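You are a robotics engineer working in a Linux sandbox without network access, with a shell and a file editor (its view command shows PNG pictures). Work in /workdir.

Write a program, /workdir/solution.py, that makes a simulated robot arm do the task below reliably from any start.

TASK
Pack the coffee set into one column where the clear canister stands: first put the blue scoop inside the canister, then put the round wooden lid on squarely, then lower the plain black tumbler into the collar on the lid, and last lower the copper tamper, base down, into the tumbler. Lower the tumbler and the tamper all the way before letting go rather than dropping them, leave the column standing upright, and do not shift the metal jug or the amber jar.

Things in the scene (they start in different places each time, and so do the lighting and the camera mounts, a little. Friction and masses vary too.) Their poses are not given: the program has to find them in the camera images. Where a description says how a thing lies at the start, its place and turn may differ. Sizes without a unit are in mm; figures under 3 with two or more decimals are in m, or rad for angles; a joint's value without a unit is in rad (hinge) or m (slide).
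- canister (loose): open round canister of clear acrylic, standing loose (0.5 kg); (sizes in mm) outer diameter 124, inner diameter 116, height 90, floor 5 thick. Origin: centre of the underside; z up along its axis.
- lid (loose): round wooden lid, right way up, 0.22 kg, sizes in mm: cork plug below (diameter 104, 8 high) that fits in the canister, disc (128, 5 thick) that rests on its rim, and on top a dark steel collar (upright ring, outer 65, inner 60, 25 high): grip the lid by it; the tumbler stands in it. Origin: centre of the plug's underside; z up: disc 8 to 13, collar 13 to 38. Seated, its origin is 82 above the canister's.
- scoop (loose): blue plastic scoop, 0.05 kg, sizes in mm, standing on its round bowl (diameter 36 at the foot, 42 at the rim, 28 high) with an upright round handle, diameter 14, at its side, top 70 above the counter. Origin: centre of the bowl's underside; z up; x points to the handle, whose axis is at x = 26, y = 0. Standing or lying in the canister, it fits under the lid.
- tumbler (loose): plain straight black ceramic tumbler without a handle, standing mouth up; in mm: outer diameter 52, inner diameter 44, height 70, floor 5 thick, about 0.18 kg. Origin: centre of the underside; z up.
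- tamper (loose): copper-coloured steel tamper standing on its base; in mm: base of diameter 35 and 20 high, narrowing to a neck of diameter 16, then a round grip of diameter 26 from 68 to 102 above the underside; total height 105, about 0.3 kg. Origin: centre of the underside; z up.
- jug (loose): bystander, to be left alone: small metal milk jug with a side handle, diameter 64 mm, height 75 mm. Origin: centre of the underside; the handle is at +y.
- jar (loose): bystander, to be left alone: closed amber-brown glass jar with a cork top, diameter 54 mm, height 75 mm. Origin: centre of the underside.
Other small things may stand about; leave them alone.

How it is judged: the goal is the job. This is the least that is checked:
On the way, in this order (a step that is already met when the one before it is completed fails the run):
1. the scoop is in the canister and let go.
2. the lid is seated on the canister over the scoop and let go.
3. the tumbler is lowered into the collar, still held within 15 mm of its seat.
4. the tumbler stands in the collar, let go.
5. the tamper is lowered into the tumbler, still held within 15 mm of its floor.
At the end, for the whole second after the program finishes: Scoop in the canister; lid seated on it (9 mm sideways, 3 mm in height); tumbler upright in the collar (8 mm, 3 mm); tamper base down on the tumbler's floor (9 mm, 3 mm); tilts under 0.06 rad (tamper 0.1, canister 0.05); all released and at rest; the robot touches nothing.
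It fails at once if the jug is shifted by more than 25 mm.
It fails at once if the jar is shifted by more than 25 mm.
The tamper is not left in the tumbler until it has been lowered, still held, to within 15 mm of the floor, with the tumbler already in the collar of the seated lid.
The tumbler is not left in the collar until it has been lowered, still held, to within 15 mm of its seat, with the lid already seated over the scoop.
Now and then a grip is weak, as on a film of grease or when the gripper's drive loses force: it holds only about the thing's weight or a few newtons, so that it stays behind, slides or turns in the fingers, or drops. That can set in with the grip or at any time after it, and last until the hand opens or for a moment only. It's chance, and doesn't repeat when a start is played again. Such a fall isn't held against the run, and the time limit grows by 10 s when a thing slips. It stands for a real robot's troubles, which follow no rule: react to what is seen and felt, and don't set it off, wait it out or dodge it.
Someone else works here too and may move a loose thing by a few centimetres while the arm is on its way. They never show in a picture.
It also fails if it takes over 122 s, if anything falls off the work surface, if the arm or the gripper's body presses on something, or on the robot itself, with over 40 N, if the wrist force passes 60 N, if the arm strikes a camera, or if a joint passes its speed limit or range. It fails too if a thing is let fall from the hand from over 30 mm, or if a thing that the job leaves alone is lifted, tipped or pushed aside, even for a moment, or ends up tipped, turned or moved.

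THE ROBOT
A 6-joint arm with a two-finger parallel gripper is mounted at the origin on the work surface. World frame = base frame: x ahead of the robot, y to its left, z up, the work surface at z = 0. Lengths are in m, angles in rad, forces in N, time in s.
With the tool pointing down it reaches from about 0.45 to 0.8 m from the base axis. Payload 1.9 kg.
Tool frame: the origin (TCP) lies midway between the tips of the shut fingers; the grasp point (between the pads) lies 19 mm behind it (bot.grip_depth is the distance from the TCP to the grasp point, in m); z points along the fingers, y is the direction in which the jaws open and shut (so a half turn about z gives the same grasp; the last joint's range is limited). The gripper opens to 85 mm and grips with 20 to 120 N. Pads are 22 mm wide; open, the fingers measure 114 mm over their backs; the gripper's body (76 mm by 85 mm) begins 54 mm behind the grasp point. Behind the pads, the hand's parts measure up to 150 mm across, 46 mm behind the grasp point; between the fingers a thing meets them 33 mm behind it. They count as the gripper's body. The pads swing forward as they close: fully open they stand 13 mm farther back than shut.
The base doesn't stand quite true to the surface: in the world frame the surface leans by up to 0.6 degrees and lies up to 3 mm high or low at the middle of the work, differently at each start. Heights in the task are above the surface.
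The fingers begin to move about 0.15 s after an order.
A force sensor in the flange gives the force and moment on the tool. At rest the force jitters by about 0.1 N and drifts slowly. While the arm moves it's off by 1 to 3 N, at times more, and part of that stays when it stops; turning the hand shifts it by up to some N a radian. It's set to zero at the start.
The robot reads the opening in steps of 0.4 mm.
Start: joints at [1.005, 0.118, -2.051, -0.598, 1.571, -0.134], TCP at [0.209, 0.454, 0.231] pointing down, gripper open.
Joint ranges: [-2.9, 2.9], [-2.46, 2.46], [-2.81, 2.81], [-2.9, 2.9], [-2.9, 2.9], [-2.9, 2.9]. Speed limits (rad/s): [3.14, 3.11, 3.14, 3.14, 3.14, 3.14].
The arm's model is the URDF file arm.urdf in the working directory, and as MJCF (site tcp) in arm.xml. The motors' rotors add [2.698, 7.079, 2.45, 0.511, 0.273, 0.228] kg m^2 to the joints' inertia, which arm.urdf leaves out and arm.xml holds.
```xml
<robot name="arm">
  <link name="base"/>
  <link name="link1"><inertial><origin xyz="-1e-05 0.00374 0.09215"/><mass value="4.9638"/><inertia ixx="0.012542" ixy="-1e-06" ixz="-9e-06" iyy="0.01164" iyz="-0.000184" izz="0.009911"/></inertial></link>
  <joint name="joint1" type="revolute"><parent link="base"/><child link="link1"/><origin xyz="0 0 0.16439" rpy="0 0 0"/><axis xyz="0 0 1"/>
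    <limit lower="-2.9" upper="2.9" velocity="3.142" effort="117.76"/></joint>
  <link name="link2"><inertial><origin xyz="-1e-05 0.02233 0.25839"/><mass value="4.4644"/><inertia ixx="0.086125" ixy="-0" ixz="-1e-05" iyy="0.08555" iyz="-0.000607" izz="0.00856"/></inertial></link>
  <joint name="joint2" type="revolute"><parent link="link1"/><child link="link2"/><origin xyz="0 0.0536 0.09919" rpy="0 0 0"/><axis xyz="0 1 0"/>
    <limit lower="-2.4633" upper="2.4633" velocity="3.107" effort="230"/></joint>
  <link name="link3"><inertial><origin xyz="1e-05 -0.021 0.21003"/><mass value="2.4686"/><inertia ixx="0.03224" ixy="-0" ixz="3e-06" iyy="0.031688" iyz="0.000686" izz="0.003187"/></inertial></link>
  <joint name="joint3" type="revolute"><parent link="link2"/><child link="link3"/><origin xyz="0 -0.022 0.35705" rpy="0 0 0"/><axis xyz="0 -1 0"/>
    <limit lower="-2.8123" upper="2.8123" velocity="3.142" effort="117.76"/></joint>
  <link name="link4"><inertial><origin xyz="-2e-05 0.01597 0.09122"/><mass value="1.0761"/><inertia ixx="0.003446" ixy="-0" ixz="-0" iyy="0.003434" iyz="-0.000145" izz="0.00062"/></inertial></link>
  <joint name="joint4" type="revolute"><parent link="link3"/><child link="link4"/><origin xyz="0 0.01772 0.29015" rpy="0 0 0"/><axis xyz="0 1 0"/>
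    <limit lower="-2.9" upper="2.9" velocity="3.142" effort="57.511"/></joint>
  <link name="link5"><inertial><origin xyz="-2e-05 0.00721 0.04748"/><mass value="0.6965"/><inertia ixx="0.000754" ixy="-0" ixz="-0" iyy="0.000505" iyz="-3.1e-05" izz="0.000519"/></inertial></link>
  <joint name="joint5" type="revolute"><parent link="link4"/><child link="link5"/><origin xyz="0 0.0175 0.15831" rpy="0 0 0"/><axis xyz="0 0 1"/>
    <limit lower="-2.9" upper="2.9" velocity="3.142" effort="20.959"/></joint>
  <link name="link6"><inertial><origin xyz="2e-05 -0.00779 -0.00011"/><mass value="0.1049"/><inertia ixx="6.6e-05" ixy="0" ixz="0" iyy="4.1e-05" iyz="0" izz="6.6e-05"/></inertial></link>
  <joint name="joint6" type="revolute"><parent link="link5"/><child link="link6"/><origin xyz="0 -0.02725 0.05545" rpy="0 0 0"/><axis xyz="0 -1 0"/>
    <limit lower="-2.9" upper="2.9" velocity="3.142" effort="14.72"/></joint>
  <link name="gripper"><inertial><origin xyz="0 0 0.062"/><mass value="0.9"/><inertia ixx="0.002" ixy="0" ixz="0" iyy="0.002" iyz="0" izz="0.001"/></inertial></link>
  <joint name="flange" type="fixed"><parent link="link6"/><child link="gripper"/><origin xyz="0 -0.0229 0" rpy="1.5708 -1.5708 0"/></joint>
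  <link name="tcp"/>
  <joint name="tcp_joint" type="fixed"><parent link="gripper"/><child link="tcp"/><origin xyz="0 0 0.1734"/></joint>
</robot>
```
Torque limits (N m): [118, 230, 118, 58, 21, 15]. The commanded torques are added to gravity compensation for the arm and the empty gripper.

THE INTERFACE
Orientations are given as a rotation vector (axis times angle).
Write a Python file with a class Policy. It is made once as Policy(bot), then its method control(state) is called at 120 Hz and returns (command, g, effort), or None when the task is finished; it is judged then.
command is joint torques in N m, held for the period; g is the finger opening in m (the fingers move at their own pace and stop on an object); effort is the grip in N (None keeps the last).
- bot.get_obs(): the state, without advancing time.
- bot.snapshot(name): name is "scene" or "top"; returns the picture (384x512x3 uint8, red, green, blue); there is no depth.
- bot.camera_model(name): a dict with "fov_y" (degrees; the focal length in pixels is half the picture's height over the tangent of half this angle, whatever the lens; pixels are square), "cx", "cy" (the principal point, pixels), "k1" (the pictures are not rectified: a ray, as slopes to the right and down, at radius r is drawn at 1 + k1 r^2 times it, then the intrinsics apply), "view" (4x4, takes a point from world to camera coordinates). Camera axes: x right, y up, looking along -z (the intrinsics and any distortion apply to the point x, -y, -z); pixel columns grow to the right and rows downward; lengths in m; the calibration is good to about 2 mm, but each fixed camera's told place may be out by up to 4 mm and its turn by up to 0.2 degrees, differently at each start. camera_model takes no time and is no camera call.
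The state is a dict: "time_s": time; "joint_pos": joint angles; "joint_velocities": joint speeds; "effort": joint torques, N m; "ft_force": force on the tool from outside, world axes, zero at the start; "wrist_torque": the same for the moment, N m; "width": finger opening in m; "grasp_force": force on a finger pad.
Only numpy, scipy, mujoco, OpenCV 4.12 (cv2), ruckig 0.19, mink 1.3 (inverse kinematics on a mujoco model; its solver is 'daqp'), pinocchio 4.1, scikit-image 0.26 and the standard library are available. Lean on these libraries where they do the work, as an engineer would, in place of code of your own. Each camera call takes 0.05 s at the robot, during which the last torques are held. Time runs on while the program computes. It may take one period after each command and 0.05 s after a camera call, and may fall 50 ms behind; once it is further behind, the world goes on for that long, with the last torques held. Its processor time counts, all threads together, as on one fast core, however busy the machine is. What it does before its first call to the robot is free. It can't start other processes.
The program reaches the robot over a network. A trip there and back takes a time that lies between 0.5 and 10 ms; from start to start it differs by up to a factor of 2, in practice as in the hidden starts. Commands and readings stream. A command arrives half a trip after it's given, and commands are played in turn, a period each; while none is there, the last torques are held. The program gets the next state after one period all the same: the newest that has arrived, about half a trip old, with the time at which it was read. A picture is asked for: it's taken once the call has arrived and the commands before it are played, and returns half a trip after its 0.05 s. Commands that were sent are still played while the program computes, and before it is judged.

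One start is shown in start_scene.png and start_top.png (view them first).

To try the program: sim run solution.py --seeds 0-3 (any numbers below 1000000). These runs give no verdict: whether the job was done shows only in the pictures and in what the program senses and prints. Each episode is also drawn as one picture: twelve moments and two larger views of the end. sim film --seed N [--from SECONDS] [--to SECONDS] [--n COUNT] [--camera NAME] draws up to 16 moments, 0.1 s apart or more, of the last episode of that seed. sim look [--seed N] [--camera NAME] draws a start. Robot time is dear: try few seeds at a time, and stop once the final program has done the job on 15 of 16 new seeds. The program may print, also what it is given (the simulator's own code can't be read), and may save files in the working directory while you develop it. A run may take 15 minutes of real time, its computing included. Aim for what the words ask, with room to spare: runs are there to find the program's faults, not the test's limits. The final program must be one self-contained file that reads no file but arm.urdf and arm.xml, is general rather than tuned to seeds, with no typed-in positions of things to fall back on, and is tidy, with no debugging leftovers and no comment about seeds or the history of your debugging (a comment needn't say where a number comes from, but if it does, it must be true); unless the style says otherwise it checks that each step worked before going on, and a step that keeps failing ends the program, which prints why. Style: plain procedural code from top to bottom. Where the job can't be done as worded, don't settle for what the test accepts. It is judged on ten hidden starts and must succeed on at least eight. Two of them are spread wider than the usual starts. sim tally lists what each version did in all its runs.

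View /workdir/start_scene.png

View /workdir/start_top.png

```bash
cd /workdir; ls -la; cat arm.xml; sim --help; nproc; python -V
```

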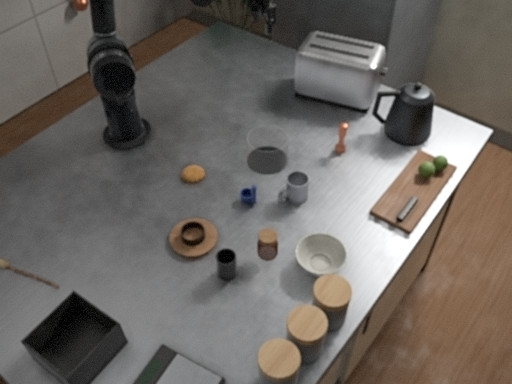

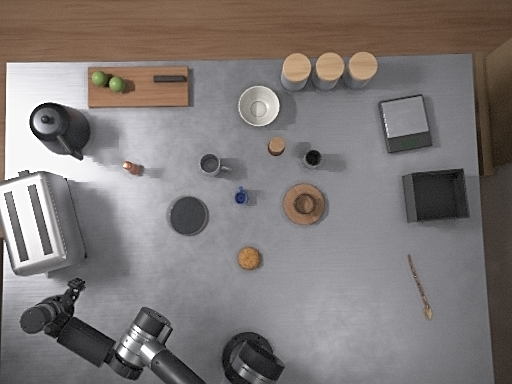

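```text
total 552
drwxr-xr-x  3 agent agent   4096 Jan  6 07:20 .
drwxr-xr-x 23 root  root    4096 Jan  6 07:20 ..
-rw-r--r--  1 agent agent   3038 Jan  1  1970 arm.urdf
-rw-r--r--  1 agent agent   2075 Jan  1  1970 arm.xml
drwxr-xr-x  2 agent agent   4096 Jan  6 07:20 pics
-rw-r--r--  1 agent agent 268330 Jan  1  1970 start_scene.png
-rw-r--r--  1 agent agent 272119 Jan  1  1970 start_top.png
<mujoco model="arm">
  <compiler angle="radian" eulerseq="XYZ"/>
  <worldbody>
    <body name="link1" pos="0 0 0.16439" euler="0 0 0">
      <joint name="joint1" axis="0 0 1" range="-2.9 2.9" armature="2.7"/>
      <inertial pos="-1e-05 0.00374 0.09215" mass="4.9638" fullinertia="0.012542 0.01164 0.009911 -1e-06 -9e-06 -0.000184"/>
      <body name="link2" pos="0 0.0536 0.09919" euler="0 0 0">
        <joint name="joint2" axis="0 1 0" range="-2.4633 2.4633" armature="7.08"/>
        <inertial pos="-1e-05 0.02233 0.25839" mass="4.4644" fullinertia="0.086125 0.08555 0.00856 -0 -1e-05 -0.000607"/>
        <body name="link3" pos="0 -0.022 0.35705" euler="0 0 0">
          <joint name="joint3" axis="0 -1 0" range="-2.8123 2.8123" armature="2.45"/>
          <inertial pos="1e-05 -0.021 0.21003" mass="2.4686" fullinertia="0.03224 0.031688 0.003187 -0 3e-06 0.000686"/>
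          <body name="link4" pos="0 0.01772 0.29015" euler="0 0 0">
            <joint name="joint4" axis="0 1 0" range="-2.9 2.9" armature="0.511"/>
            <inertial pos="-2e-05 0.01597 0.09122" mass="1.0761" fullinertia="0.003446 0.003434 0.00062 -0 -0 -0.000145"/>
            <body name="link5" pos="0 0.0175 0.15831" euler="0 0 0">
              <joint name="joint5" axis="0 0 1" range="-2.9 2.9" armature="0.273"/>
              <inertial pos="-2e-05 0.00721 0.04748" mass="0.6965" fullinertia="0.000754 0.000505 0.000519 -0 -0 -3.1e-05"/>
              <body name="link6" pos="0 -0.02725 0.05545" euler="0 0 0">
                <joint name="joint6" axis="0 -1 0" range="-2.9 2.9" armature="0.228"/>
                <inertial pos="2e-05 -0.00779 -0.00011" mass="0.1049" fullinertia="6.6e-05 4.1e-05 6.6e-05 0 0 0"/>
                <body name="gripper" pos="0 -0.0229 0" euler="1.5708 -1.5708 0">
                  <inertial pos="0 0 0.062" mass="0.9" diaginertia="0.002 0.002 0.001"/>
                  <site name="tcp" pos="0 0 0.1734"/>
                </body>
              </body>
            </body>
          </body>
        </body>
      </body>
    </body>
  </worldbody>
</mujoco>usage: sim [-h] {run,look,film,tally} ...

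positional arguments:
  {run,look,film,tally}

options:
  -h, --help            show this help message and exit
4
Python 3.13.15
```

```bash
cd /workdir; sim run --help; sim look --help; sim film --help; sim tally; sim look --seed 1; ls -la pics
```

```text
usage: sim run [-h] [--seeds SEEDS] [--film] program

positional arguments:
  program

options:
  -h, --help     show this help message and exit
  --seeds SEEDS
  --film
usage: sim look [-h] [--seed SEED] [--camera CAMERA]

options:
  -h, --help       show this help message and exit
  --seed SEED
  --camera CAMERA
usage: sim film [-h] [--seed SEED] [--from START] [--to STOP] [--n N]
                [--camera CAMERA]

options:
  -h, --help       show this help message and exit
  --seed SEED
  --from START
  --to STOP
  --n N
  --camera CAMERA
no runs yet
picture: /workdir/pics/look_1.png
total 264
drwxr-xr-x 2 agent agent   4096 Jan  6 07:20 .
drwxr-xr-x 3 agent agent   4096 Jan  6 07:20 ..
-rw-r--r-- 1 agent agent 260690 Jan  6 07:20 look_1.png
```

```bash
cd /workdir; mkdir -p dev data; cat > dev/grab.py <<'E'
import numpy as np, pickle, os, time
class Policy:
    def __init__(s, bot):
        s.bot=bot
    def control(s, st):
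        b=s.bot
        d={n:dict(cam=b.camera_model(n),imgs=[b.snapshot(n) for _ in range(3)]) for n in('top','scene')}
        d['st']=st
        k=len(os.listdir('data'))
        pickle.dump(d,open('data/g%d_%d.pkl'%(k,int(abs(d['top']['cam']['view'][0][3])*1e6)),'wb'))
        print(d['top']['cam'],d['scene']['cam'],st,b.get_obs(),b.grip_depth, dir(b))
        return None
E
sim run dev/grab.py --seeds 0-1; ls data pics
```

```text
seed 0: ran (1.61 s)
  peaks (forces smoothed over 0.04 s; joint_speed as a share of its limit): {'wrist_N': 0.01, 'joint_speed': 0.0}
  printed:
    {'fov_y': 40.02320454455847, 'cx': 251.26032696376978, 'cy': 187.63718596628058, 'k1': 0.07704689858335895, 'view': array([[-0.00592587, -0.99997223, -0.00451943, -0.02118737],
           [ 0.99569239, -0.00631858,  0.0925027 , -0.51401569],
           [-0.09252869, -0.0039518 ,  0.99570218, -1.64417509],
           [ 0.        ,  0.        ,  0.        ,  1.        ]])} {'fov_y': 40.73864214766846, 'cx': 253.6109190894781, 'cy': 193.6144866938009, 'k1': -0.10870578047626521, 'view': array([[ 0.77006631,  0.63794827,  0.0044581 , -0.37968602],
           [-0.47591039,  0.56978883,  0.66996268,  0.22222637],
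           [ 0.42486136, -0.51803735,  0.74238139, -1.66443751],
           [ 0.        ,  0.        ,  0.        ,  1.        ]])} {'time_s': 0.0, 'joint_pos': array([ 1.0049953 ,  0.11820077, -2.05137127, -0.59755387,  1.57080079,
           -0.13401578]), 'joint_velocities': array([ 7.35609458e-04, -4.25345687e-04, -1.48547743e-03, -6.16006468e-04,
           -1.22425820e-03, -4.81743670e-05]), 'effort': array([-1.05832436e-03, -1.86591654e+01,  1.51136279e+01, -4.43285606e+00,
           -1.11633967e-02,  1.73048576e-02]), 'ft_force': array([0., 0., 0.]), 'wrist_torque': array([-6.84788710e-05, -9.63519592e-04,  5.82843022e-04]), 'grasp_force': 0.0, 'width': 0.085281} {'time_s': 0.3083, 'joint_pos': array([ 1.00499821,  0.11819525, -2.05138676, -0.59755614,  1.57080105,
           -0.13398683]), 'joint_velocities': array([ 0.0004703 , -0.00026064,  0.00107689, -0.0001599 , -0.00080251,
            0.0005179 ]), 'effort': array([-1.60549563e-02, -1.88626114e+01,  1.51972415e+01, -4.49958316e+00,
           -4.19618355e-02,  4.70898031e-02]), 'ft_force': array([ 0.14634818, -0.1429347 , -0.09872199]), 'wrist_torque': array([-0.00935607,  0.00507437, -0.00181938]), 'grasp_force': 0.0, 'width': 0.085281} 0.0187 ['PlanningError', '__class__', '__delattr__', '__dict__', '__dir__', '__doc__', '__eq__', '__format__', '__ge__', '__getattribute__', '__getstate__', '__gt__', '__hash__', '__init__', '__init_subclass__', '__le__', '__lt__', '__module__', '__ne__', '__new__', '__reduce__', '__reduce_ex__', '__repr__', '__setattr__', '__sizeof__', '__str__', '__subclasshook__', '__weakref__', 'camera_model', 'get_obs', 'grip_depth', 'snapshot']
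seed 1: ran (1.61 s)
  peaks (forces smoothed over 0.04 s; joint_speed as a share of its limit): {'wrist_N': 0.02, 'joint_speed': 0.0}
  printed:
    {'fov_y': 40.02320454455847, 'cx': 251.26032696376978, 'cy': 187.63718596628058, 'k1': 0.07704689858335895, 'view': array([[-2.01974509e-02, -9.99793933e-01, -2.03838462e-03,
            -8.66066006e-05],
           [ 9.95681684e-01, -2.02990652e-02,  9.05865958e-02,
            -5.11531468e-01],
           [-9.06093062e-02, -1.99963914e-04,  9.95886496e-01,
            -1.66624595e+00],
           [ 0.00000000e+00,  0.00000000e+00,  0.00000000e+00,
             1.00000000e+00]])} {'fov_y': 40.73864214766846, 'cx': 253.6109190894781, 'cy': 193.6144866938009, 'k1': -0.10870578047626521, 'view': array([[ 7.78449541e-01,  6.27706966e-01, -5.27065223e-04,
            -3.89680065e-01],
           [-4.53156781e-01,  5.62562109e-01,  6.91500402e-01,
             2.09058108e-01],
           [ 4.34356126e-01, -5.38059327e-01,  7.22375883e-01,
            -1.65222048e+00],
           [ 0.00000000e+00,  0.00000000e+00,  0.00000000e+00,
             1.00000000e+00]])} {'time_s': 0.0, 'joint_pos': array([ 1.00500792,  0.11820235, -2.05138281, -0.59756061,  1.57080387,
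           -0.1339962 ]), 'joint_velocities': array([-2.76129417e-04,  2.87902386e-04, -1.26963556e-03, -7.10167958e-05,
            1.59092900e-03,  1.22832313e-03]), 'effort': array([ -0.11186495, -18.51448861,  15.21061754,  -4.43494915,
             0.03339386,   0.04018506]), 'ft_force': array([0., 0., 0.]), 'wrist_torque': array([0.01116774, 0.00744473, 0.00420813]), 'grasp_force': 0.0, 'width': 0.085281} {'time_s': 0.3083, 'joint_pos': array([ 1.00500055,  0.1181867 , -2.05138839, -0.59755281,  1.57080216,
           -0.13401589]), 'joint_velocities': array([-6.24159968e-06,  6.45301027e-04,  5.21166873e-04, -2.01940971e-03,
           -2.62075214e-04,  1.21296838e-03]), 'effort': array([ -0.14947803, -18.65984786,  15.20510466,  -4.53875764,
            -0.09934102,  -0.02811143]), 'ft_force': array([ 0.03784779,  0.23497748, -0.1028761 ]), 'wrist_torque': array([ 0.02009844, -0.00660944, -0.0082147 ]), 'grasp_force': 0.0, 'width': 0.085281} 0.0187 ['PlanningError', '__class__', '__delattr__', '__dict__', '__dir__', '__doc__', '__eq__', '__format__', '__ge__', '__getattribute__', '__getstate__', '__gt__', '__hash__', '__init__', '__init_subclass__', '__le__', '__lt__', '__module__', '__ne__', '__new__', '__reduce__', '__reduce_ex__', '__repr__', '__setattr__', '__sizeof__', '__str__', '__subclasshook__', '__weakref__', 'camera_model', 'get_obs', 'grip_depth', 'snapshot']
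2 run
data:
g0_86.pkl
g1_21187.pkl

pics:
look_1.png
```

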